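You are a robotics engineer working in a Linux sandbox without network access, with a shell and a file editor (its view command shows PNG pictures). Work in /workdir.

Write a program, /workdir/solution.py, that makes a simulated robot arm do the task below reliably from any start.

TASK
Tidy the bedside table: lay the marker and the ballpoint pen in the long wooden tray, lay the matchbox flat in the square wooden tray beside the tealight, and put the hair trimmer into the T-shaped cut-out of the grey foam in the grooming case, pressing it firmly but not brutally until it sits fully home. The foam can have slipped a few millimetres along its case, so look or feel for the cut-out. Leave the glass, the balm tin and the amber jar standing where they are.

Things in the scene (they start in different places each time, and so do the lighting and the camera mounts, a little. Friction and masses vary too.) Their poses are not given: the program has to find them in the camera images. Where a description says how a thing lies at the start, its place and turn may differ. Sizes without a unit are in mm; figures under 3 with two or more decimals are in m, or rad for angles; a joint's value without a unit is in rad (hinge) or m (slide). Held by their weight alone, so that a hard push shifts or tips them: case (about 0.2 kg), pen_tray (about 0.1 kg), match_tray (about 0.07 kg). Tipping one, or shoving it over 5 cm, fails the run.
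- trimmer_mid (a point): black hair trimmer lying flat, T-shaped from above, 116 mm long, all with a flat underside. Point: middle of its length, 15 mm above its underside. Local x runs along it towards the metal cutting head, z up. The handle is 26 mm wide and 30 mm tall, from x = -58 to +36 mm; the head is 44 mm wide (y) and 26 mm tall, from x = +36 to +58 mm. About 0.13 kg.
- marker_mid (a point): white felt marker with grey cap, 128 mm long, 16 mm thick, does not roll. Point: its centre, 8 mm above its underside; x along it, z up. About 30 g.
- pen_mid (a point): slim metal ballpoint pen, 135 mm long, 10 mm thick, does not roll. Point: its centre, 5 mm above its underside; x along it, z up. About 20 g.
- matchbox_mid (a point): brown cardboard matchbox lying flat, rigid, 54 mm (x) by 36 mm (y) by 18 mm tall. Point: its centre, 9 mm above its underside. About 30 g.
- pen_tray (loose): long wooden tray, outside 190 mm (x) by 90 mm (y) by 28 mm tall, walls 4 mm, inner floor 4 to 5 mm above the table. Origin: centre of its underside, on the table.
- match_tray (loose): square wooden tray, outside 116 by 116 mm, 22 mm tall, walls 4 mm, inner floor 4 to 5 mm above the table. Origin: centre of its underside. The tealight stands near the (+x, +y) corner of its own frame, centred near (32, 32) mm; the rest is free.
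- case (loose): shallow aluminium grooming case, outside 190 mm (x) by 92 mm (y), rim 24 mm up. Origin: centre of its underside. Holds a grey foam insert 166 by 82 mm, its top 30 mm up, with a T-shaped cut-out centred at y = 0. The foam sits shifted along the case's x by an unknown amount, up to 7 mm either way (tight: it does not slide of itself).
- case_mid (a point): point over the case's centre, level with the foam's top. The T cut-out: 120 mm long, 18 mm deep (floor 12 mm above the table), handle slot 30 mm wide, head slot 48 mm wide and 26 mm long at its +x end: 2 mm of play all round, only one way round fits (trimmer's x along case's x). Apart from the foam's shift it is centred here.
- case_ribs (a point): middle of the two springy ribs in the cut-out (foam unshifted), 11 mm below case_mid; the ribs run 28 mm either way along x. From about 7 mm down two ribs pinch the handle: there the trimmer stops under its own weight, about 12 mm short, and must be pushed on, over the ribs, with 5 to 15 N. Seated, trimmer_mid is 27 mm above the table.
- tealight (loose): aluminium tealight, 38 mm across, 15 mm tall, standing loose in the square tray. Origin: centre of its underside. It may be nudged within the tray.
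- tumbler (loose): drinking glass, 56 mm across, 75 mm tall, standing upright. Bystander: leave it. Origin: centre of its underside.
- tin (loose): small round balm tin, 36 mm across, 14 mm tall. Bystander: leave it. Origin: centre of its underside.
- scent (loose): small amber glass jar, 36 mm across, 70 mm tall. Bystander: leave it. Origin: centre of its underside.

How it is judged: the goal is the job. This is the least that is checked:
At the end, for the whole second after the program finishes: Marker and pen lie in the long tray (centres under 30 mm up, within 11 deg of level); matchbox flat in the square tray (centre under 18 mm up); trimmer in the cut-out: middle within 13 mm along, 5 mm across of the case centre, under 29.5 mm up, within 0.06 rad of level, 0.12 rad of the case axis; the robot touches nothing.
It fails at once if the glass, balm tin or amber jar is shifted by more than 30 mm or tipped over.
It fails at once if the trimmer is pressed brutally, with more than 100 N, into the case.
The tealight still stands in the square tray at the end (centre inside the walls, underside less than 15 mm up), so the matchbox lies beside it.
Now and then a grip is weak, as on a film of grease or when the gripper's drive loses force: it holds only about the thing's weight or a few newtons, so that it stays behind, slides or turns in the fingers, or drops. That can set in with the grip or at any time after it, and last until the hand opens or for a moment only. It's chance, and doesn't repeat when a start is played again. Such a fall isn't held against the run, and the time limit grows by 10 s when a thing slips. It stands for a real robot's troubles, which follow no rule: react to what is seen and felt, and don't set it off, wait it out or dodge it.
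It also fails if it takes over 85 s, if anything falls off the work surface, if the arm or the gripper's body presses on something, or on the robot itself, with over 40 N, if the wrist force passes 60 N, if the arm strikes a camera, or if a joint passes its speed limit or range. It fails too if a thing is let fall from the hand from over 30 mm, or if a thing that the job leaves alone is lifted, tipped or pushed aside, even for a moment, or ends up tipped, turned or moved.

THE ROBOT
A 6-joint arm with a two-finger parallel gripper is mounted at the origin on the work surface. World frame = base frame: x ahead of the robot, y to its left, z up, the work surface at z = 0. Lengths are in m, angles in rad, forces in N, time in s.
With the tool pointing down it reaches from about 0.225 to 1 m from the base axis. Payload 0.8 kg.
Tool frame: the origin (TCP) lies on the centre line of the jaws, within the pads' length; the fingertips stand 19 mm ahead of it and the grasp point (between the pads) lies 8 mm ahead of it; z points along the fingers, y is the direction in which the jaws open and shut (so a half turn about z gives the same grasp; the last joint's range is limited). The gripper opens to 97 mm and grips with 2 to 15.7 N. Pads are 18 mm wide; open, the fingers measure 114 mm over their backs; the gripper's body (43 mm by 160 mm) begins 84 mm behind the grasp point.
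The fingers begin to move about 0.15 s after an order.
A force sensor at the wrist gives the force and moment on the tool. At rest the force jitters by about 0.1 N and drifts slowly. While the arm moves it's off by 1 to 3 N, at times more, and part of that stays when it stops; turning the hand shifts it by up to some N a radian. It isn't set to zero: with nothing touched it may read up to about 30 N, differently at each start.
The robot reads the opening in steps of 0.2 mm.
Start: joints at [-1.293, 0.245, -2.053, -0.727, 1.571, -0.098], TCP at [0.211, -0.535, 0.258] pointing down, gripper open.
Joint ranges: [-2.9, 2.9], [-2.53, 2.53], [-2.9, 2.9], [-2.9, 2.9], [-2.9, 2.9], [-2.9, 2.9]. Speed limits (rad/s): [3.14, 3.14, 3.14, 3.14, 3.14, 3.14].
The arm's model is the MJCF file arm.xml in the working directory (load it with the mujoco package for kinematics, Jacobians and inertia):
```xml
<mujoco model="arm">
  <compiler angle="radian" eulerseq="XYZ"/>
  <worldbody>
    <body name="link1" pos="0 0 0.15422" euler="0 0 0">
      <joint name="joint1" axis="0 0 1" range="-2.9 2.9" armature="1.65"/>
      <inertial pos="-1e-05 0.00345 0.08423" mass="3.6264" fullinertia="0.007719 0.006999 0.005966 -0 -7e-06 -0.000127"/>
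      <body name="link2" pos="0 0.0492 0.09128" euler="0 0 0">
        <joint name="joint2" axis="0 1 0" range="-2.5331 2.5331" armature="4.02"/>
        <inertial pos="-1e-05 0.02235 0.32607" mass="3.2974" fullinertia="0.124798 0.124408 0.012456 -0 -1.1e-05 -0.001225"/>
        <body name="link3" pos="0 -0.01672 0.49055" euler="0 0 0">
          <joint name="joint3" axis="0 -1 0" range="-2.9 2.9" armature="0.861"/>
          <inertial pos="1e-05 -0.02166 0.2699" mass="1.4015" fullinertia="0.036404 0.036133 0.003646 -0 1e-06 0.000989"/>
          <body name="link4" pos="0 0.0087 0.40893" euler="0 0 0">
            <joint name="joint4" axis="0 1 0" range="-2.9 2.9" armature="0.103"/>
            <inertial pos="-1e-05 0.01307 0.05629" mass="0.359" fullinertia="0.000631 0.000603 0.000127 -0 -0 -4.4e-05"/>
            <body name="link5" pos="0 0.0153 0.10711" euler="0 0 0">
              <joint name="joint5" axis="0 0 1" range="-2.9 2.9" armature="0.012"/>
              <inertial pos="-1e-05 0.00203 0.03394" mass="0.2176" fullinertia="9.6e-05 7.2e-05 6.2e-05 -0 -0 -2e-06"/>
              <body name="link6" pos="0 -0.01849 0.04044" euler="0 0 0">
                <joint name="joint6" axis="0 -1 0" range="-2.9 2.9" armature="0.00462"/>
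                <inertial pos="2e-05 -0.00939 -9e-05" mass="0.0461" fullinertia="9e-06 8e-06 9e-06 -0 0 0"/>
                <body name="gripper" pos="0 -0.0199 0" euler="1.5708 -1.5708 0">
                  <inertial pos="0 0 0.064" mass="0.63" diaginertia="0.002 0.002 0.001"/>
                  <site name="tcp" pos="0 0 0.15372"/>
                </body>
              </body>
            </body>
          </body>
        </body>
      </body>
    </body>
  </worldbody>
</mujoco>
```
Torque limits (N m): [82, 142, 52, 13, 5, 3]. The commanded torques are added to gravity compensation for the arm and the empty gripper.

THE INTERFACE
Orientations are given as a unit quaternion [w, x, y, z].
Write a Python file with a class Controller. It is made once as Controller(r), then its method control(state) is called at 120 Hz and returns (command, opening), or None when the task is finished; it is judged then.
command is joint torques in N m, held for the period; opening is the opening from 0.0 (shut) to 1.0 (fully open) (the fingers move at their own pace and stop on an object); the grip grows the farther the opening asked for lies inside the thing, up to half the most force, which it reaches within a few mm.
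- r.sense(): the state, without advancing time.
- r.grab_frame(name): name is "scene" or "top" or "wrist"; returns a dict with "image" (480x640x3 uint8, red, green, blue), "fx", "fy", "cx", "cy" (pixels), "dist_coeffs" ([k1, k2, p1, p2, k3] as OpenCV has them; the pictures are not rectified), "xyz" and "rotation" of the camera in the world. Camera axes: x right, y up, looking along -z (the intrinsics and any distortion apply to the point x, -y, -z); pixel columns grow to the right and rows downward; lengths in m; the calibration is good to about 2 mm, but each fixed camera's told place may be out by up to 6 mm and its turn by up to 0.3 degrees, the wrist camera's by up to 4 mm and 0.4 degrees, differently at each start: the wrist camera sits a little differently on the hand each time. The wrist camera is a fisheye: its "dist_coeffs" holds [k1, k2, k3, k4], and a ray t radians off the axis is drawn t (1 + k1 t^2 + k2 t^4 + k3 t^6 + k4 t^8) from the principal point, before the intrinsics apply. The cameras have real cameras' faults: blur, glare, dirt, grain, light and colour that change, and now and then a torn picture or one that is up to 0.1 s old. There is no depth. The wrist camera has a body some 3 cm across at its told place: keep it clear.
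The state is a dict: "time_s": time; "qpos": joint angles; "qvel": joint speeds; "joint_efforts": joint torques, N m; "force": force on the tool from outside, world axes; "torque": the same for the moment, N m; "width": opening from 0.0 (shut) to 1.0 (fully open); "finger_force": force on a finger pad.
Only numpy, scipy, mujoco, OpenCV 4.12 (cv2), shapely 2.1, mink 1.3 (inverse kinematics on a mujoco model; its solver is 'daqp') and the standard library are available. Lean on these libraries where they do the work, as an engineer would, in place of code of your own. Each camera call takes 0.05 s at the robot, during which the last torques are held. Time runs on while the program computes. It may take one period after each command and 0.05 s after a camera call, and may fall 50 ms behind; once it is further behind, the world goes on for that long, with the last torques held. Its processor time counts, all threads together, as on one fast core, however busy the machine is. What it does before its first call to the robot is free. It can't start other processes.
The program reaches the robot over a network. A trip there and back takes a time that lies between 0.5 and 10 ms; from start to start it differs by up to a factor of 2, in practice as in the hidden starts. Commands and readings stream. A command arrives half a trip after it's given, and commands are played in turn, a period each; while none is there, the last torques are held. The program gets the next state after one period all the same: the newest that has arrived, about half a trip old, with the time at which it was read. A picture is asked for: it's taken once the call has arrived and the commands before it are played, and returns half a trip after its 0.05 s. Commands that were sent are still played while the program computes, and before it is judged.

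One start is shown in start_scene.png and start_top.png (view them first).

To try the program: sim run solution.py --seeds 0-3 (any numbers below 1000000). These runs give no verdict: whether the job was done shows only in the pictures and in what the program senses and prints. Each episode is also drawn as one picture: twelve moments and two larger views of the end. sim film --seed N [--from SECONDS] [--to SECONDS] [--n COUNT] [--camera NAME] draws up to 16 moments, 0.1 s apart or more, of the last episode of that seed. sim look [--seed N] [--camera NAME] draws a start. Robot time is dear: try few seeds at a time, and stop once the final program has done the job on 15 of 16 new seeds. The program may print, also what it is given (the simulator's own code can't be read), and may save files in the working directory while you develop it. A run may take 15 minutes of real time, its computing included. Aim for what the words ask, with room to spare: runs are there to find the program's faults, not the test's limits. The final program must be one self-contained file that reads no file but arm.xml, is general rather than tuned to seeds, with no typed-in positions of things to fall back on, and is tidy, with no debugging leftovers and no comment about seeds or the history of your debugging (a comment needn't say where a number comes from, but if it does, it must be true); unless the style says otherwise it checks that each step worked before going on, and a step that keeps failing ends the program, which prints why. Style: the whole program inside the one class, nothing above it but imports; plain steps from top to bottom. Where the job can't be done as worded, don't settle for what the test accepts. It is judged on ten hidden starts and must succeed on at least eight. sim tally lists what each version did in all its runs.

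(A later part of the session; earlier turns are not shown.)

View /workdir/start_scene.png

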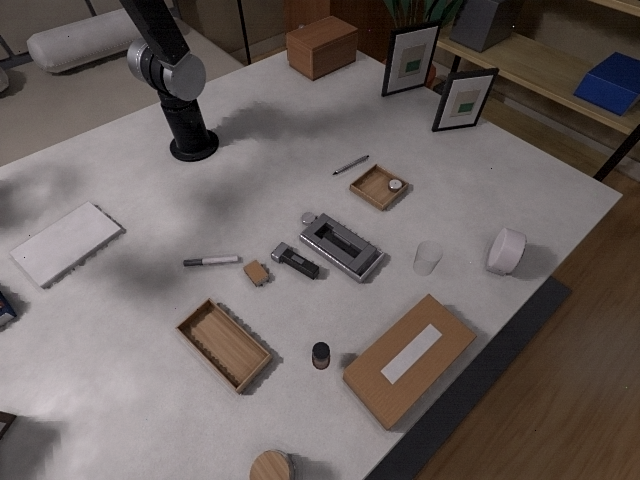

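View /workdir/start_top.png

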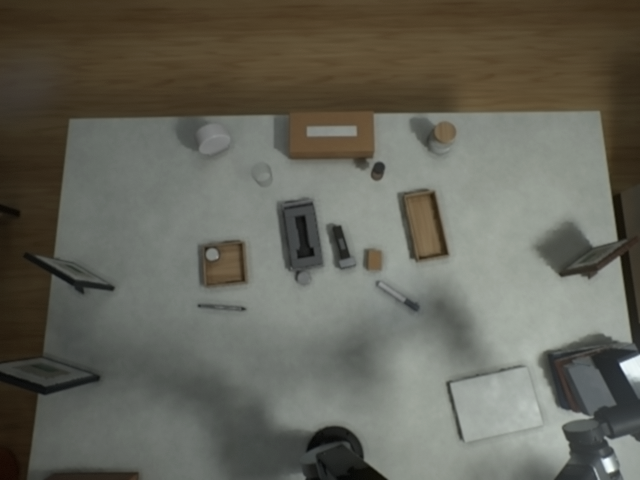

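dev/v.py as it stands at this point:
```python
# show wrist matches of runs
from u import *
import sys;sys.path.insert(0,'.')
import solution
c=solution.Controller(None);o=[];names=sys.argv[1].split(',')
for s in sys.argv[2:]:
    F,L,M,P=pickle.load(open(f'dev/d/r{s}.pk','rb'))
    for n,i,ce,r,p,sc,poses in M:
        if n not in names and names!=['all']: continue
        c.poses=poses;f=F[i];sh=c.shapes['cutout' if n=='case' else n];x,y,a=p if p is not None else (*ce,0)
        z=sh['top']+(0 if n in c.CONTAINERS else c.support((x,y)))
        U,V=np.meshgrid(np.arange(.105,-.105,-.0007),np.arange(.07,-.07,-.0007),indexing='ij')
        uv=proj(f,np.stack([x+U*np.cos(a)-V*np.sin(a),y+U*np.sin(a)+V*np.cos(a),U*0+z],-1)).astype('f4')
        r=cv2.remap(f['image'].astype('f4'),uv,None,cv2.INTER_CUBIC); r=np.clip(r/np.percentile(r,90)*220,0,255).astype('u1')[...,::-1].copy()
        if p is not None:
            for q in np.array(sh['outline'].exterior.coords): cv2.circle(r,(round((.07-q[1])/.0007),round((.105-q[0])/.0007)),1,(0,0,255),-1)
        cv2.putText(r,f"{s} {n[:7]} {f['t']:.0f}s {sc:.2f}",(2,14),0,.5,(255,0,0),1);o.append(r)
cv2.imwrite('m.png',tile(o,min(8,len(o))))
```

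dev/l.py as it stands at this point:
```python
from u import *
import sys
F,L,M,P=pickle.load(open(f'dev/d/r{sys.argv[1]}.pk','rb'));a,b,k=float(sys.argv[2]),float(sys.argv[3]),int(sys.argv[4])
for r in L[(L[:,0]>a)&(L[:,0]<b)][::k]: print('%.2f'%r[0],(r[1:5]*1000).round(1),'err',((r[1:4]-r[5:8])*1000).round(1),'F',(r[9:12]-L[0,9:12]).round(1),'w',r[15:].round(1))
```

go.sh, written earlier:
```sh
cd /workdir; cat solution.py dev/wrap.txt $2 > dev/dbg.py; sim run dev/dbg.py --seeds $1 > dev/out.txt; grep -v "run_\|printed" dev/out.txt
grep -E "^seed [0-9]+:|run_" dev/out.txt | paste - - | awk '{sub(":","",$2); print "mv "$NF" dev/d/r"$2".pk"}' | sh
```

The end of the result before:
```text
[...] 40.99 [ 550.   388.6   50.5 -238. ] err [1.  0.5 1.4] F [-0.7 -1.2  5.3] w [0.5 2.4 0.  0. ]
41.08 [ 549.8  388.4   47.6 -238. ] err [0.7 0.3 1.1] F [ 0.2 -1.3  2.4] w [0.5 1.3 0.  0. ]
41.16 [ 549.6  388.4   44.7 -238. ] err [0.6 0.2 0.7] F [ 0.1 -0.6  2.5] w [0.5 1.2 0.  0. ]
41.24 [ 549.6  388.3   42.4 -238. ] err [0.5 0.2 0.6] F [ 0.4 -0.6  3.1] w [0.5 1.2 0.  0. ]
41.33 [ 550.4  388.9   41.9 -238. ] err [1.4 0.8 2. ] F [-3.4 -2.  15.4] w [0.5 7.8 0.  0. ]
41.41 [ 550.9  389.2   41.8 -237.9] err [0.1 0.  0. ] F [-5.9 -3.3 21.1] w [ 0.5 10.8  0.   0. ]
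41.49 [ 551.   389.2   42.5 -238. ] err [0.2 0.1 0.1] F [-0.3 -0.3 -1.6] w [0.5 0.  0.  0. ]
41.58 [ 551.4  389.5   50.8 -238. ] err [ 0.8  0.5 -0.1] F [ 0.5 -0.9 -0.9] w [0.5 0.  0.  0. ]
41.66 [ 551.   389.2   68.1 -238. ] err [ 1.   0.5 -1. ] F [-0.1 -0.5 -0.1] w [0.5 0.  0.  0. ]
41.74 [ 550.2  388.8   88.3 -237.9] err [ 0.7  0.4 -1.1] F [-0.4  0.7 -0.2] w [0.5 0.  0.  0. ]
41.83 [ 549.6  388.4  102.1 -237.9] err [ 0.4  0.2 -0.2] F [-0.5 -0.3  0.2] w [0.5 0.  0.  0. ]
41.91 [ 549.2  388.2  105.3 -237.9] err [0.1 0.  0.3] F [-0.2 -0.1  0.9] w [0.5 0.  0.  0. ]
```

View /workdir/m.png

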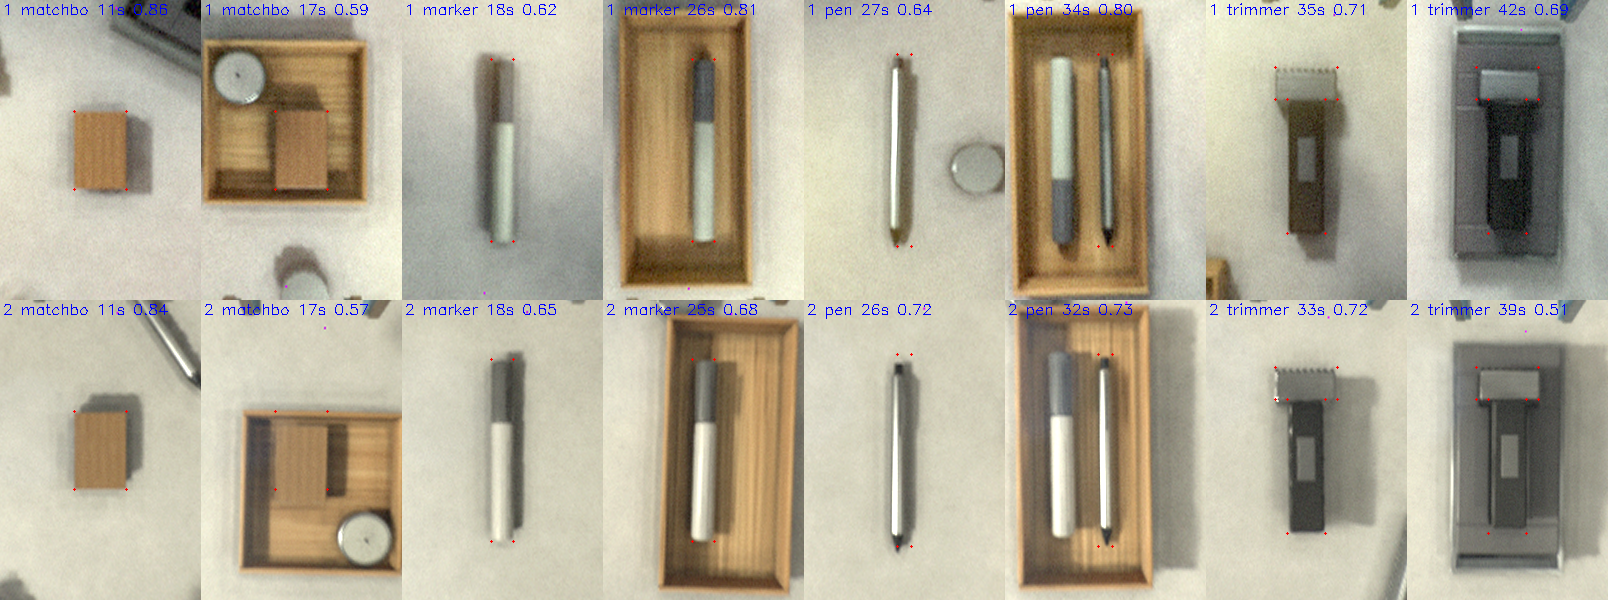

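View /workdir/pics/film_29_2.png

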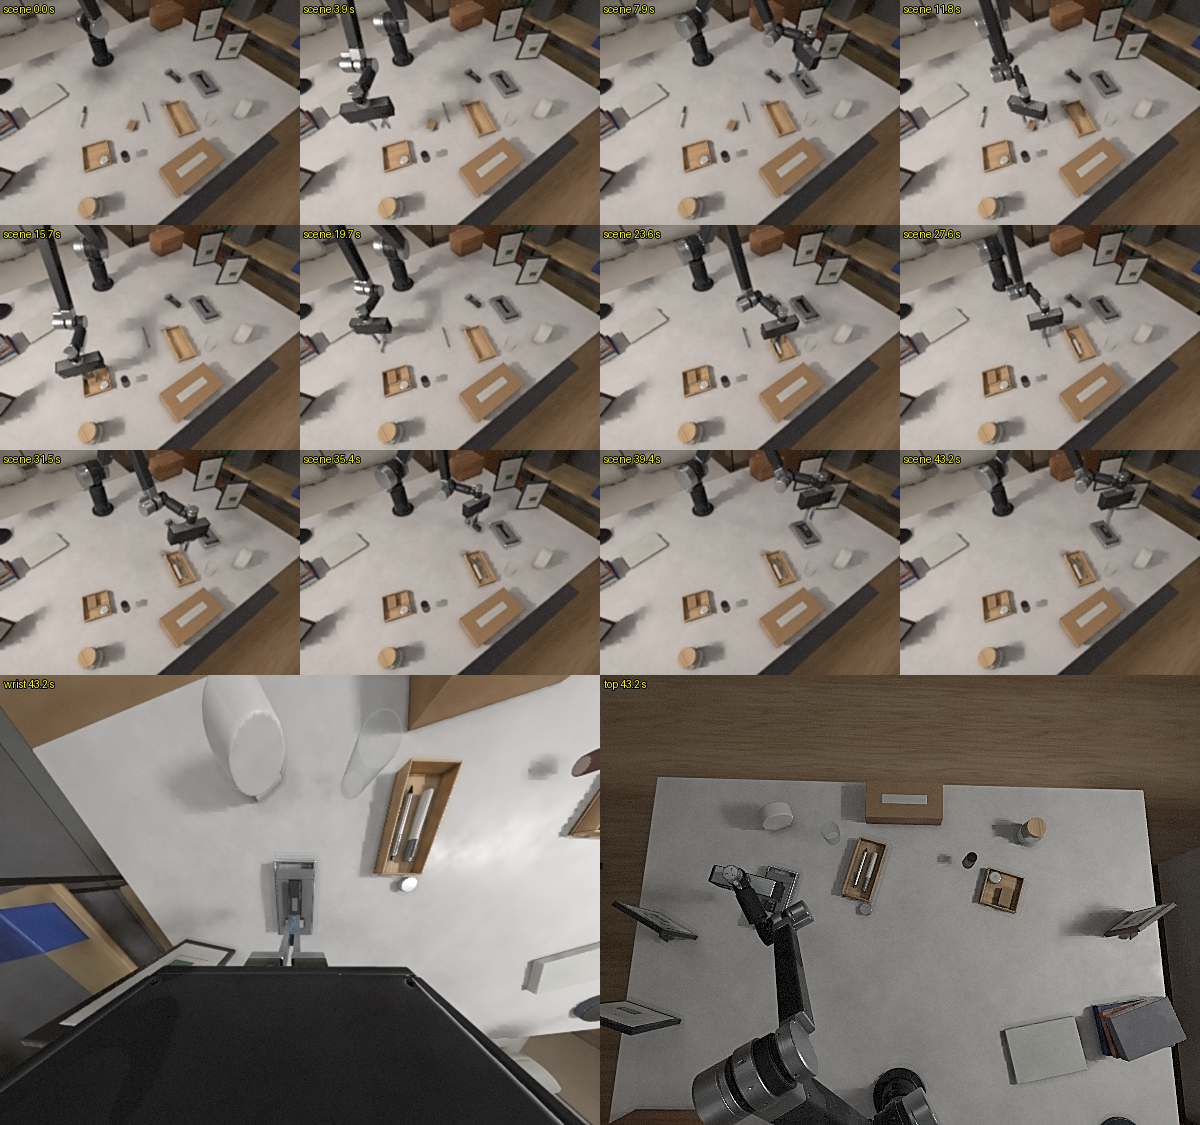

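```bash
cd /workdir; sh dev/go.sh 0,3,8,11,12,16 | grep -v drawn
```

```text
seed 0: ran (45.94 s, 2.15 s of it while the program computed)
  peaks (forces smoothed over 0.04 s; joint_speed as a share of its limit): {'wrist_N': 20.82, 'joint_speed': 0.75}
      4.3 see case r0.035 0.82 [-37.6   3. ] 
      5.0 see case r0.035 0.83 [0.2 0. ] 
      6.8 see case r0.035 0.83 [1.7 1.5] 
      8.6 see pen_tray r0.035 0.78 [-0.7 -2.7] 
      9.9 see match_tray r0.035 0.76 [-4.4  0.2] 
      12.1 see matchbox r0.035 0.84 [ 0.2 -3.2] 
      grip matchbox h0.003 open0.058 [0. 0. 0.] j6 -1.35
      18.8 see matchbox r0.035 0.70 [-0.8 -0.6] 
    matchbox put away at 18.8 s
      19.7 see marker r0.035 0.67 [-1.4 -3.4] 
      grip marker h0.002 open0.038 [0. 0. 0.] j6 -0.66
      26.4 see marker r0.035 0.71 [-0.9  1.8] 
    marker put away at 26.4 s
      27.4 see pen r0.035 0.63 [ 2.7 -1.6] 
      grip pen h0.002 open0.032 [ 0.     0.    -3.142] j6 0.54
      34.0 see pen r0.035 0.68 [ 0.4 -0. ] 
    pen put away at 34.0 s
      35.4 see trimmer r0.035 0.71 [-0.5 -1.1] [ 220.9 -357.7 -368.1]
      grip trimmer h0.012 open0.048 [ 0.     0.    -3.142] j6 0.92
      40.2 touch at 34.0 for 33.0
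      41.7 see trimmer r0.035 0.50 [ 0.8 -1.9] [ -1.3   1.6 -14.4]
    pressed the trimmer's top down to 42.0 mm
    trimmer put away at 44.6 s
    cam [-1.4 -0.1]
seed 3: stopped at 85.00 s: out of time (85.0 s, 2.32 s of it while the program computed)
  peaks (forces smoothed over 0.04 s; joint_speed as a share of its limit): {'wrist_N': 20.07, 'joint_speed': 0.75}
      4.3 see match_tray r0.035 0.79 [ 1.9 -1.5] 
      5.2 see pen_tray r0.035 0.81 [2.7 0.1] 
      6.3 see case r0.035 0.88 [-1. -1.] 
      8.2 see case r0.035 0.87 [-2.   0.4] 
      9.3 see matchbox r0.035 0.84 [-1.7  3. ] 
      grip matchbox h0.003 open0.058 [0. 0. 0.] j6 -1.08
      16.2 see matchbox r0.035 0.50 [-25.3  -5.8] 
      grip matchbox h0.025 open0.058 [ 0.     0.    -3.142] j6 0.93
    the matchbox did not come up with the hand
      21.0 see matchbox r0.035 0.54 [19.8  7. ] 
    matchbox put away at 21.0 s
      22.1 see marker r0.035 0.69 [-3.3  5.2] 
      grip marker h0.002 open0.038 [0. 0. 0.] j6 0.08
      28.5 see marker r0.035 0.81 [-0.1  0.7] 
    marker put away at 28.5 s
      29.6 see pen r0.035 0.76 [2.1 2.1] 
      grip pen h0.002 open0.032 [ 0.     0.    -3.142] j6 0.47
      36.1 see pen r0.035 0.64 [ 0.4 -0.5] 
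    pen put away at 36.1 s
      37.2 see trimmer r0.035 0.76 [0.3 4.3] [  186.6   576.4 -2562.9]
      grip trimmer h0.012 open0.048 [ 0.     0.    -3.142] j6 1.87
      44.5 touch at 41.6 for 33.0
      45.9 see trimmer r0.035 0.66 [ 1.7 -0.6] [-1.8  0.5 19.7]
    pressed the trimmer's top down to 59.5 mm
      grip trimmer h0.039 open0.048 [ 0.     0.    -3.142] j6 0.30
      52.4 see case r0.035 0.86 [0.6 0.6] 
      54.8 touch at 38.8 for 33.0
      56.3 see trimmer r0.035 0.67 [ 3.7 -0.8] [-3.8  0.6 12.2]
    pressed the trimmer's top down to 59.6 mm
      grip trimmer h0.039 open0.048 [ 0.     0.    -3.142] j6 0.30
      62.8 see case r0.035 0.86 [2.6 0.7] 
      65.2 touch at 38.8 for 33.0
      66.6 see trimmer r0.035 0.67 [ 3.3 -0.8] [-3.3  0.6 11.2]
    pressed the trimmer's top down to 59.5 mm
      grip trimmer h0.039 open0.048 [ 0.     0.    -3.142] j6 0.30
      73.1 see case r0.035 0.86 [2.4 0.5] 
      75.5 touch at 38.9 for 33.0
      77.0 see trimmer r0.035 0.68 [ 3.5 -0.7] [-3.5  0.5  8.9]
    pressed the trimmer's top down to 59.6 mm
      grip trimmer h0.039 open0.048 [ 0.     0.    -3.142] j6 0.30
      83.5 see case r0.035 0.86 [2.2 0.6] 
    cam [1.1 0.6]
seed 8: ran (47.17 s, 2.56 s of it while the program computed)
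  peaks (forces smoothed over 0.04 s; joint_speed as a share of its limit): {'wrist_N': 20.91, 'joint_speed': 0.75}
      4.4 see pen_tray r0.035 0.78 [ 5.1 -4.7] 
      5.5 see match_tray r0.035 0.76 [3.6 0.6] 
      7.0 see case r0.035 0.85 [-0.4  2. ] 
      8.9 see case r0.035 0.84 [-1.  -1.4] 
      10.6 see matchbox r0.035 0.85 [-3.2 -3.9] 
      grip matchbox h0.003 open0.058 [0.    0.    3.142] j6 0.22
      16.8 see matchbox r0.035 0.63 [-0.3  0.5] 
    matchbox put away at 16.8 s
      17.7 see marker r0.035 0.65 [-4.8  1. ] 
      grip marker h0.002 open0.038 [0. 0. 0.] j6 -0.68
      24.4 see marker r0.035 0.74 [0.  1.5] 
    marker put away at 24.4 s
      26.1 see pen r0.035 0.70 [-6.8 -4.8] 
      grip pen h0.002 open0.032 [0. 0. 0.] j6 0.04
      33.1 see pen r0.035 0.78 [-2.2  4.4] 
    pen put away at 33.1 s
      34.0 see trimmer r0.035 0.76 [-4.6  0.4] [  150.9   638.5 -2981.9]
      grip trimmer h0.012 open0.048 [ 0.     0.    -3.142] j6 2.21
      43.0 see trimmer r0.035 0.59 [ 1.9 -0.7] [-1.8  1.  -2.1]
    pressed the trimmer's top down to 42.0 mm
    trimmer put away at 45.9 s
    cam [-0.1  1.1]
seed 11: ran (45.28 s, 2.37 s of it while the program computed)
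  peaks (forces smoothed over 0.04 s; joint_speed as a share of its limit): {'wrist_N': 18.41, 'joint_speed': 0.75}
      4.2 see pen_tray r0.035 0.77 [ 4.6 -7.9] 
      5.2 see match_tray r0.035 0.77 [ 6.5 -2.5] 
      6.4 see case r0.035 0.82 [ 2.9 -3.3] 
      8.4 see case r0.035 0.80 [ 4.4 -0.6] 
      9.7 see matchbox r0.035 0.83 [2.5 1.8] 
      grip matchbox h0.003 open0.058 [0. 0. 0.] j6 -0.25
      15.9 see matchbox r0.035 0.62 [-0.6  0.4] 
    matchbox put away at 15.9 s
      17.1 see marker r0.035 0.56 [0.6 2. ] 
      grip marker h0.002 open0.038 [0. 0. 0.] j6 -1.22
      23.8 see marker r0.035 0.74 [-0.1  2.5] 
    marker put away at 23.8 s
      25.7 see pen r0.035 0.65 [2.9 2.8] 
      grip pen h0.002 open0.032 [ 0.     0.    -3.142] j6 0.56
      32.9 see pen r0.035 0.67 [3.4 4.4] 
    pen put away at 32.9 s
      34.6 see trimmer r0.035 0.72 [2.5 1.8] [  -53.1   614.6 -1733.7]
      grip trimmer h0.012 open0.048 [ 0.     0.    -3.142] j6 1.06
      39.7 touch at 37.1 for 33.0
      41.1 see trimmer r0.035 0.55 [0.1 3.5] [ 0.9 -3.4 34.6]
    pressed the trimmer's top down to 42.0 mm
    trimmer put away at 44.0 s
    cam [-2.4 -1.5]
seed 12: ran (46.9 s, 2.81 s of it while the program computed)
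  peaks (forces smoothed over 0.04 s; joint_speed as a share of its limit): {'wrist_N': 18.67, 'joint_speed': 0.75}
      4.7 see pen_tray r0.035 0.82 [  2.5 -10.8] 
      5.7 see match_tray r0.035 0.80 [ 3.7 -3.7] 
      7.0 see case r0.035 0.88 [ 4.5 -5. ] 
      9.0 see case r0.035 0.89 [-4.  1.] 
      9.9 see matchbox r0.035 0.87 [-2.8  6.2] 
      grip matchbox h0.003 open0.058 [ 0.     0.    -3.142] j6 1.48
      19.2 see matchbox r0.035 0.65 [-0.8 -0. ] 
    matchbox put away at 19.2 s
      20.3 see marker r0.035 0.72 [-4.9  2.9] 
      grip marker h0.002 open0.038 [0. 0. 0.] j6 0.57
      27.1 see marker r0.035 0.81 [-0.1 -0.1] 
    marker put away at 27.1 s
      28.5 see pen r0.035 0.81 [0.9 6.8] 
      grip pen h0.002 open0.032 [0.    0.    3.142] j6 0.53
      35.1 see pen r0.035 0.78 [1.1 1.1] 
    pen put away at 35.1 s
      36.2 see trimmer r0.035 0.74 [-0.8 -0.7] [ 167.2  517.5 -162. ]
      grip trimmer h0.012 open0.048 [ 0.     0.    -3.142] j6 -0.75
      41.3 touch at 33.9 for 33.0
      42.8 see trimmer r0.035 0.69 [ 0.7 -0.7] [-0.6  0.8 14.5]
    pressed the trimmer's top down to 42.0 mm
    trimmer put away at 45.6 s
    cam [2.4 1.1]
seed 16: ran (53.19 s, 3.22 s of it while the program computed)
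  peaks (forces smoothed over 0.04 s; joint_speed as a share of its limit): {'wrist_N': 4.82, 'joint_speed': 0.75}
      4.2 see match_tray r0.035 0.75 [0.9 0.7] 
      5.4 see case r0.035 0.83 [4.2 0.8] 
      7.3 see case r0.035 0.82 [2.5 0.3] 
      8.7 see pen_tray r0.035 0.79 [2.5 5. ] 
      9.5 see matchbox r0.035 0.85 [3.  5.6] 
      grip matchbox h0.003 open0.058 [ 0.     0.    -3.142] j6 0.93
      16.4 see matchbox r0.035 0.69 [-0.2  0.1] 
    matchbox put away at 16.4 s
      18.6 see marker r0.035 0.67 [0.4 4. ] 
      grip marker h0.002 open0.038 [0. 0. 0.] j6 1.36
      25.0 see marker r0.035 0.78 [-0.4 -0.2] 
    marker put away at 25.0 s
      26.7 see pen r0.035 0.56 [ 0.5 -0.2] 
      grip pen h0.002 open0.032 [0. 0. 0.] j6 -1.03
      33.7 see pen r0.035 0.67 [-0.5  0.8] 
    pen put away at 33.7 s
      35.0 see trimmer r0.035 0.75 [-0.7  5.5] [ 135.1  107.5 -554.4]
      grip trimmer h0.012 open0.048 [ 0.     0.    -3.142] j6 0.09
      39.2 touch at 41.3 for 33.0
      40.7 see trimmer r0.035 0.53 [-0.   8.4] [ 0.1 -8.4 58.1]
      grip trimmer h0.039 open0.048 [ 0.     0.    -3.142] j6 -0.26
      44.8 see case r0.035 0.81 [-1.5  2.4] 
      47.0 touch at 46.4 for 33.0
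      48.4 see trimmer r0.035 0.50 None 
      48.4 see trimmer r0.13 0.50 None 
    Stopped at 51.5 s: the fixed cameras do not show the trimmer
    cam [-1.4  0.8]
6 run
```

```bash
cd /workdir; python dev/v.py trimmer,case,matchbox 3 16 11 8; python dev/l.py 3 42.5 45 6;python dev/l.py 16 36 39.8 8
```

View /workdir/m.png

```text
42.51 [  455.5  -289.    104.8 -2416.3] err [-1.3 -2.5 -0.2] F [-0.6 -4.2 -1. ] w [26.   7.8  0.   0. ]
42.56 [  463.7  -268.6   104.9 -2319.5] err [-1.5 -3.4 -0.1] F [-1.6 -3.2 -0.9] w [26.   7.8  0.   0. ]
42.61 [  473.5  -243.8   104.9 -2201.8] err [-1.7 -4.2 -0.1] F [-2.7 -2.1 -0.3] w [26.   7.8  0.   0. ]
42.66 [  484.8  -215.1   105.  -2064.8] err [-1.8 -4.9 -0. ] F [-1.6 -0.9  0.8] w [26.   7.8  0.   0. ]
42.71 [  497.3  -183.    105.  -1910.9] err [-2.  -5.5  0. ] F [-1.3 -2.8 -0.5] w [26.   7.8  0.   0. ]
42.76 [  510.9  -148.    104.8 -1743.4] err [-2.2 -6.  -0.2] F [ 1.1 -1.9  0.6] w [26.   7.8  0.   0. ]
42.81 [  525.3  -111.    104.7 -1566.5] err [-2.3 -6.4 -0.3] F [ 3.4 -3.5 -1.4] w [26.   7.8  0.   0. ]
42.86 [  540.3   -72.6   104.7 -1384.7] err [-2.4 -6.6 -0.3] F [ 0.2 -0.1 -3.2] w [26.   7.8  0.   0. ]
42.91 [  555.4   -33.8   104.7 -1203. ] err [-2.4 -6.7 -0.3] F [0.8 1.5 0.4] w [26.   7.8  0.   0. ]
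42.96 [  570.4     4.8   104.8 -1025.8] err [-2.4 -6.6 -0.2] F [ 2.8  3.3 -2.7] w [26.   7.8  0.   0. ]
43.01 [ 584.8   42.1  104.8 -857.3] err [-2.4 -6.3 -0.2] F [-2.9 -0.3 -2.8] w [26.   7.8  0.   0. ]
43.06 [ 598.5   77.6  104.7 -701. ] err [-2.4 -5.9 -0.3] F [-2.4  1.6 -2.3] w [26.   7.8  0.   0. ]
43.11 [ 611.1  110.4  104.7 -559.4] err [-2.3 -5.3 -0.3] F [ 0.8  0.5 -1.6] w [26.   7.8  0.   0. ]
43.16 [ 622.5  139.9  104.7 -434.8] err [-2.1 -4.7 -0.3] F [ 0.8  2.1 -0.3] w [26.   7.8  0.   0. ]
43.21 [ 632.3  165.5  104.7 -328.5] err [-1.9 -3.9 -0.3] F [1.2 0.6 0.3] w [26.   7.8  0.   0. ]
43.26 [ 640.6  187.   104.7 -241. ] err [-1.7 -3.1 -0.3] F [ 2.2  0.9 -1.5] w [26.   7.8  0.   0. ]
43.31 [ 647.2  204.1  104.7 -172.5] err [-1.4 -2.3 -0.3] F [ 0.4  1.6 -0.7] w [26.   7.8  0.   0. ]
43.36 [ 652.1  216.8  104.8 -122.3] err [-1.2 -1.5 -0.2] F [-0.1 -0.1 -1.7] w [26.   7.8  0.   0. ]
43.41 [655.5 225.3 104.8 -88.8] err [-0.9 -0.8 -0.2] F [-0.4 -0.1 -1.3] w [26.   7.8  0.   0. ]
43.46 [657.5 230.2 104.8 -69.8] err [-0.6 -0.3 -0.2] F [-0.3  0.2 -0.7] w [26.   7.8  0.   0. ]
43.51 [658.4 232.3 104.8 -61.8] err [-0.4  0.1 -0.2] F [ 0.   0.2 -1.3] w [26.   7.8  0.   0. ]
43.56 [658.7 232.5 105.  -60.5] err [-0.2  0.  -0. ] F [ 0.1 -0.4 -0.9] w [26.   7.8  0.   0. ]
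43.61 [658.6 232.6 104.8 -60.4] err [-0.2  0.1  0.1] F [-0.   0.  -0.4] w [26.   7.8  0.   0. ]
43.66 [658.4 232.6 102.9 -60.4] err [-0.5  0.   0.3] F [ 0.1 -0.5 -0.1] w [26.   7.8  0.   0. ]
43.71 [658.1 232.5  98.7 -60.4] err [-0.8 -0.1  0.4] F [-1.  -0.5 -0.5] w [26.   7.8  0.   0. ]
43.76 [658.1 232.4  92.3 -60.5] err [-0.8 -0.1  0.7] F [-0.5 -0.1  0.2] w [26.   7.8  0.   0. ]
43.81 [658.2 232.5  84.2 -60.5] err [-0.7 -0.1  1. ] F [-0.8 -0.4 -1.1] w [26.   7.8  0.   0. ]
43.86 [658.3 232.5  75.1 -60.5] err [-0.6 -0.   1.2] F [-0.3 -0.2 -1.3] w [26.   7.8  0.   0. ]
43.91 [658.4 232.5  66.2 -60.5] err [-0.5 -0.   1.1] F [-1.   0.3 -2.3] w [26.   7.8  0.   0. ]
43.96 [658.4 232.5  58.6 -60.5] err [-0.4  0.   0.9] F [-0.5 -1.  -2. ] w [26.   7.8  0.   0. ]
44.01 [658.5 232.5  53.  -60.5] err [-0.3  0.   0.5] F [-0.3 -0.2 -2. ] w [26.   7.8  0.   0. ]
44.06 [658.7 232.6  50.  -60.5] err [-0.2  0.1  0.2] F [-0.3  0.3 -2.2] w [26.   7.8  0.   0. ]
44.11 [658.8 232.6  49.  -60.5] err [-0.1  0.1 -0. ] F [ 0.1 -0.  -1.8] w [26.   7.8  0.   0. ]
44.16 [658.9 232.7  49.1 -60.5] err [0.  0.1 0.1] F [-0.1  0.2 -1. ] w [26.   7.8  0.   0. ]
44.21 [658.9 232.7  48.9 -60.5] err [0.  0.1 0.3] F [-0.1  0.  -0.9] w [26.   7.8  0.   0. ]
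44.26 [659.  232.7  48.  -60.5] err [0.1 0.2 0.3] F [-0.1  0.  -0.9] w [26.   7.8  0.   0. ]
44.31 [659.  232.7  46.4 -60.5] err [0.2 0.2 0.4] F [-0.  -0.1 -1.2] w [26.   7.8  0.   0. ]
44.36 [659.  232.7  44.3 -60.5] err [0.2 0.2 0.5] F [ 0.5  0.1 -0.9] w [26.   7.8  0.   0. ]
44.41 [658.9 232.7  41.7 -60.5] err [0.1 0.2 0.5] F [-2.9 -0.7  4.6] w [26.   7.8  0.   0. ]
44.46 [659.5 232.8  41.6 -60.1] err [0.4 0.  0.1] F [-0.4 -0.5  3.9] w [26.   7.8  0.   0. ]
44.51 [659.5 232.8  41.7 -60.1] err [0.4 0.  0.2] F [-0.6 -0.9  3.6] w [26.   7.8 35.   0. ]
44.56 [659.5 232.8  41.7 -60.1] err [0.4 0.  0.2] F [-0.6 -0.8  3.4] w [26.   7.8 35.   0. ]
44.61 [659.5 232.8  41.7 -60.1] err [0.4 0.  0.2] F [-0.8 -0.8  3.8] w [26.   7.8 35.   0. ]
44.66 [659.  232.7  41.2 -60.1] err [-0.1 -0.  -0.2] F [-0.2 -0.8 -0.6] w [28.5  0.  35.   0. ]
44.71 [659.  232.7  41.2 -60.1] err [-0.1 -0.  -0.3] F [-0.2 -0.6 -0.4] w [32.5  0.  35.   0. ]
44.76 [659.  232.7  41.3 -60.1] err [-0.1 -0.  -0.2] F [ 0.  -0.2 -0.2] w [34.2  0.  35.   0. ]
44.81 [658.8 232.6  41.5 -60.1] err [-0.3 -0.1 -0.7] F [ 0.4 -0.3 -1.4] w [34.7  0.  35.   0. ]
44.86 [658.3 232.5  44.5 -60.1] err [-0.7 -0.2 -1.4] F [ 0.2 -0.2 -1.5] w [34.9  0.  35.   0. ]
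44.91 [658.4 232.5  51.7 -60.1] err [-0.7 -0.2 -2. ] F [-0.2  0.1 -0.8] w [34.9  0.  35.   0. ]
44.96 [658.7 232.6  62.6 -60.1] err [-0.3 -0.1 -2.3] F [-0.7 -0.8 -1.1] w [34.9  0.  35.   0. ]
36.01 [ 496.3 -196.9   32.3 -568.9] err [ 0.  -0.1  0.7] F [ 0.2 -0.4 -0.4] w [48.  0. 48.  0.]
36.08 [ 496.2 -196.8   28.6 -568.9] err [ 0.  -0.1  0.2] F [ 0.3 -0.  -0.6] w [48.  0. 48.  0.]
36.14 [ 496.2 -196.8   28.  -568.9] err [ 0.  -0.1  0. ] F [-0.3  0.2 -0.3] w [48.  0. 48.  0.]
36.21 [ 496.2 -196.8   27.9 -568.9] err [ 0.  -0.1  0.2] F [ 0.2 -0.2  0.4] w [48.  0. 48.  0.]
36.27 [ 496.2 -196.8   26.6 -568.9] err [-0.  -0.1  0.2] F [-0.1  0.2  0.3] w [48.  0. 48.  0.]
36.34 [ 496.2 -196.8   24.3 -568.9] err [-0.  -0.   0.3] F [ 0.5 -0.2 -0. ] w [48.  0. 48.  0.]
36.41 [ 496.  -196.7   21.  -568.9] err [-0.2  0.   0.4] F [ 0.5  0.4 -0.4] w [48.  0. 48.  0.]
36.48 [ 496.  -196.7   17.6 -568.9] err [-0.2  0.   0.4] F [-0.2  0.  -0.2] w [48.  0. 48.  0.]
36.54 [ 496.2 -196.8   14.7 -568.9] err [-0.1 -0.   0.3] F [-0.7  0.3  0.4] w [48.  0. 48.  0.]
36.61 [ 496.  -196.7   12.7 -568.9] err [-0.2  0.   0.1] F [ 0.1  0.2 -0.6] w [48.  0. 48.  0.]
36.67 [ 496.  -196.7   12.  -568.9] err [-0.2  0.1 -0. ] F [ 0.4  0.1 -0.1] w [48.  0. 48.  0.]
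36.74 [ 496.  -196.7   11.9 -568.9] err [-0.3  0.1 -0.1] F [-0.3  0.2 -0.1] w [48.  0.  0.  0.]
36.81 [ 496.  -196.7   12.  -568.9] err [-0.2  0.1 -0. ] F [ 0.   0.2 -0. ] w [48.  0.  0.  0.]
36.88 [ 496.  -196.7   12.  -568.9] err [-0.2  0.1 -0. ] F [ 0.1 -0.1 -0.2] w [47.8  0.   0.   0. ]
36.94 [ 496.  -196.7   12.  -568.9] err [-0.2  0.1 -0. ] F [-0.2 -0.  -0.1] w [42.  0.  0.  0.]
37.01 [ 496.  -196.7   12.  -568.9] err [-0.2  0.1 -0. ] F [-0.1  0.3 -0.1] w [33.1  0.   0.   0. ]
37.08 [ 496.  -196.7   12.  -568.8] err [-0.3  0.  -0. ] F [-0.3 -0.7 -0.1] w [26.2  7.8  0.   0. ]
37.14 [ 495.9 -196.7   12.  -568.9] err [-0.3  0.  -0.2] F [ 0.3 -0.4 -1.3] w [26.2  7.8  0.   0. ]
37.21 [ 495.6 -196.6   13.9 -568.9] err [-0.6  0.2 -1. ] F [ 0.  -0.2 -2.2] w [26.2  7.8  0.   0. ]
37.27 [ 495.3 -196.4   21.4 -568.9] err [-0.9  0.4 -2. ] F [-0.5 -0.2 -3.6] w [26.2  7.8  0.   0. ]
37.34 [ 495.7 -196.6   34.9 -568.9] err [-0.5  0.2 -2.4] F [-0.6 -0.3 -3. ] w [26.2  7.8  0.   0. ]
37.41 [ 496.  -196.8   52.5 -568.9] err [-0.2 -0.  -2.5] F [-0.2  0.4 -2.2] w [26.2  7.8  0.   0. ]
37.48 [ 496.3 -196.9   71.1 -568.9] err [ 0.1 -0.1 -2.2] F [ 0.8  0.3 -1.8] w [26.2  7.8  0.   0. ]
37.54 [ 496.3 -196.9   87.3 -568.9] err [ 0.1 -0.1 -1.7] F [ 0.9 -0.3 -0.6] w [26.2  7.8  0.   0. ]
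37.61 [ 496.2 -196.8   98.6 -568.9] err [ 0.  -0.1 -1. ] F [0.  0.4 0.8] w [26.2  7.8  0.   0. ]
37.67 [ 496.1 -196.8  104.1 -568.9] err [-0.1 -0.  -0.3] F [ 0.2 -0.1 -0.2] w [26.2  7.8  0.   0. ]
37.74 [ 496.1 -196.8  105.  -568.9] err [-0.2  0.  -0. ] F [ 0.2 -0.1 -1.2] w [26.2  7.8  0.   0. ]
37.81 [ 498.  -195.2  104.8 -562. ] err [-0.8 -0.5 -0.2] F [-1.3 -1.7 -2.1] w [26.2  7.8  0.   0. ]
37.88 [ 508.2 -187.2  104.6 -514.4] err [-2.2 -1.4 -0.4] F [-2.  -2.2 -2.2] w [26.2  7.8  0.   0. ]
37.94 [ 528.7 -171.5  104.6 -424.5] err [-3.4 -2.5 -0.4] F [-2.  -1.  -2.7] w [26.2  7.8  0.   0. ]
38.01 [ 556.8 -150.1  104.7 -307.4] err [-3.9 -3.2 -0.3] F [ 0.9 -0.6 -2.9] w [26.2  7.8  0.   0. ]
38.08 [ 586.6 -127.2  104.9 -188.2] err [-3.6 -3.  -0.1] F [ 2.4  1.3 -0.9] w [26.2  7.8  0.   0. ]
38.14 [ 611.6 -107.7  105.   -91.8] err [-2.5 -2.  -0. ] F [ 1.9  2.5 -3.1] w [26.2  7.8  0.   0. ]
38.21 [627.2 -95.4 105.  -33.9] err [-1.1 -0.7  0. ] F [ 1.3  1.2 -2.6] w [26.2  7.8  0.   0. ]
38.27 [632.7 -91.  105.  -14.9] err [-0.   0.2 -0. ] F [ 1.2  0.7 -2.2] w [26.2  7.8  0.   0. ]
38.34 [632.9 -91.  105.  -14.6] err [0.1 0.2 0.2] F [-0.  0. -1.] w [26.2  7.8  0.   0. ]
38.41 [631.9 -90.7 102.  -14.6] err [-0.8  0.4 -0.1] F [-0.7  0.4 -0.9] w [26.2  7.8  0.   0. ]
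38.48 [631.5 -90.7  95.3 -14.6] err [-1.3  0.5  0.1] F [-0.6 -0.5 -0.7] w [26.2  7.8  0.   0. ]
38.54 [631.8 -90.7  85.4 -14.6] err [-1.   0.4  0.8] F [-0.1 -0.  -1.5] w [26.2  7.8  0.   0. ]
38.61 [632.1 -90.8  73.5 -14.6] err [-0.7  0.4  1.1] F [-0.1 -0.1 -0.7] w [26.2  7.8  0.   0. ]
38.67 [632.2 -90.8  62.1 -14.6] err [-0.6  0.3  0.9] F [ 0.1  0.8 -2.9] w [26.2  7.8  0.   0. ]
38.74 [632.3 -90.9  53.7 -14.6] err [-0.5  0.3  0.5] F [-1.4 -0.7 -2.2] w [26.2  7.8  0.   0. ]
38.81 [632.6 -90.9  49.6 -14.6] err [-0.2  0.2  0.1] F [ 0.4  0.3 -2.3] w [26.2  7.8  0.   0. ]
38.88 [632.8 -91.   49.  -14.6] err [-0.   0.2 -0. ] F [-0.4  0.5 -1.7] w [26.2  7.8  0.   0. ]
38.94 [632.8 -91.   48.8 -14.6] err [-0.   0.2  0.1] F [ 0.3  0.1 -1.1] w [26.2  7.8  0.   0. ]
39.01 [632.9 -91.   47.7 -14.6] err [0.1 0.2 0.3] F [ 0.4 -0.1 -0.9] w [26.2  7.8  0.   0. ]
39.08 [633.1 -91.   45.4 -14.6] err [0.3 0.1 0.5] F [-0.2  0.7 -1.2] w [26.2  7.8  0.   0. ]
39.14 [632.9 -91.   42.1 -14.6] err [0.1 0.2 0.4] F [-0.5  0.  -1.2] w [26.2  7.8  0.   0. ]
39.21 [633.2 -91.1  41.3 -14.6] err [ 0.2 -0.1 -0.1] F [-1.3 -0.2  3.2] w [26.2  7.8 35.2  0. ]
39.27 [633.1 -91.1  41.3 -14.6] err [ 0.1 -0.1 -0.1] F [-0.7 -0.3  2.6] w [26.2  7.8 35.2  0. ]
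39.34 [633.1 -91.1  41.3 -14.6] err [ 0.1 -0.1 -0.1] F [-0.8 -0.2  2.5] w [26.2  7.8 35.2  0. ]
39.41 [633.  -91.   41.2 -14.6] err [ 0.  -0.  -0.2] F [0.3 0.4 0. ] w [29.5  0.1 35.2  0. ]
39.48 [633.1 -90.8  41.2 -14.5] err [ 0.   0.2 -0.2] F [ 0.4  1.2 -0.2] w [33.8  0.3 35.2  0. ]
39.54 [632.8 -90.8  41.3 -14.6] err [-0.2  0.2 -0.5] F [ 0.3  0.  -0.9] w [34.9  0.2 35.2  0. ]
39.61 [632.2 -90.7  45.3 -14.6] err [-0.9  0.3 -1.6] F [ 0.1 -0.3 -1.3] w [35.1  0.1 35.2  0. ]
39.67 [632.4 -90.7  56.7 -14.6] err [-0.6  0.2 -2.3] F [ 0.5  0.8 -1.8] w [35.1  0.  35.2  0. ]
39.74 [632.9 -90.9  73.  -14.6] err [-0.1  0.1 -2.3] F [ 0.5 -0.2 -1.3] w [35.1  0.  35.2  0. ]
```

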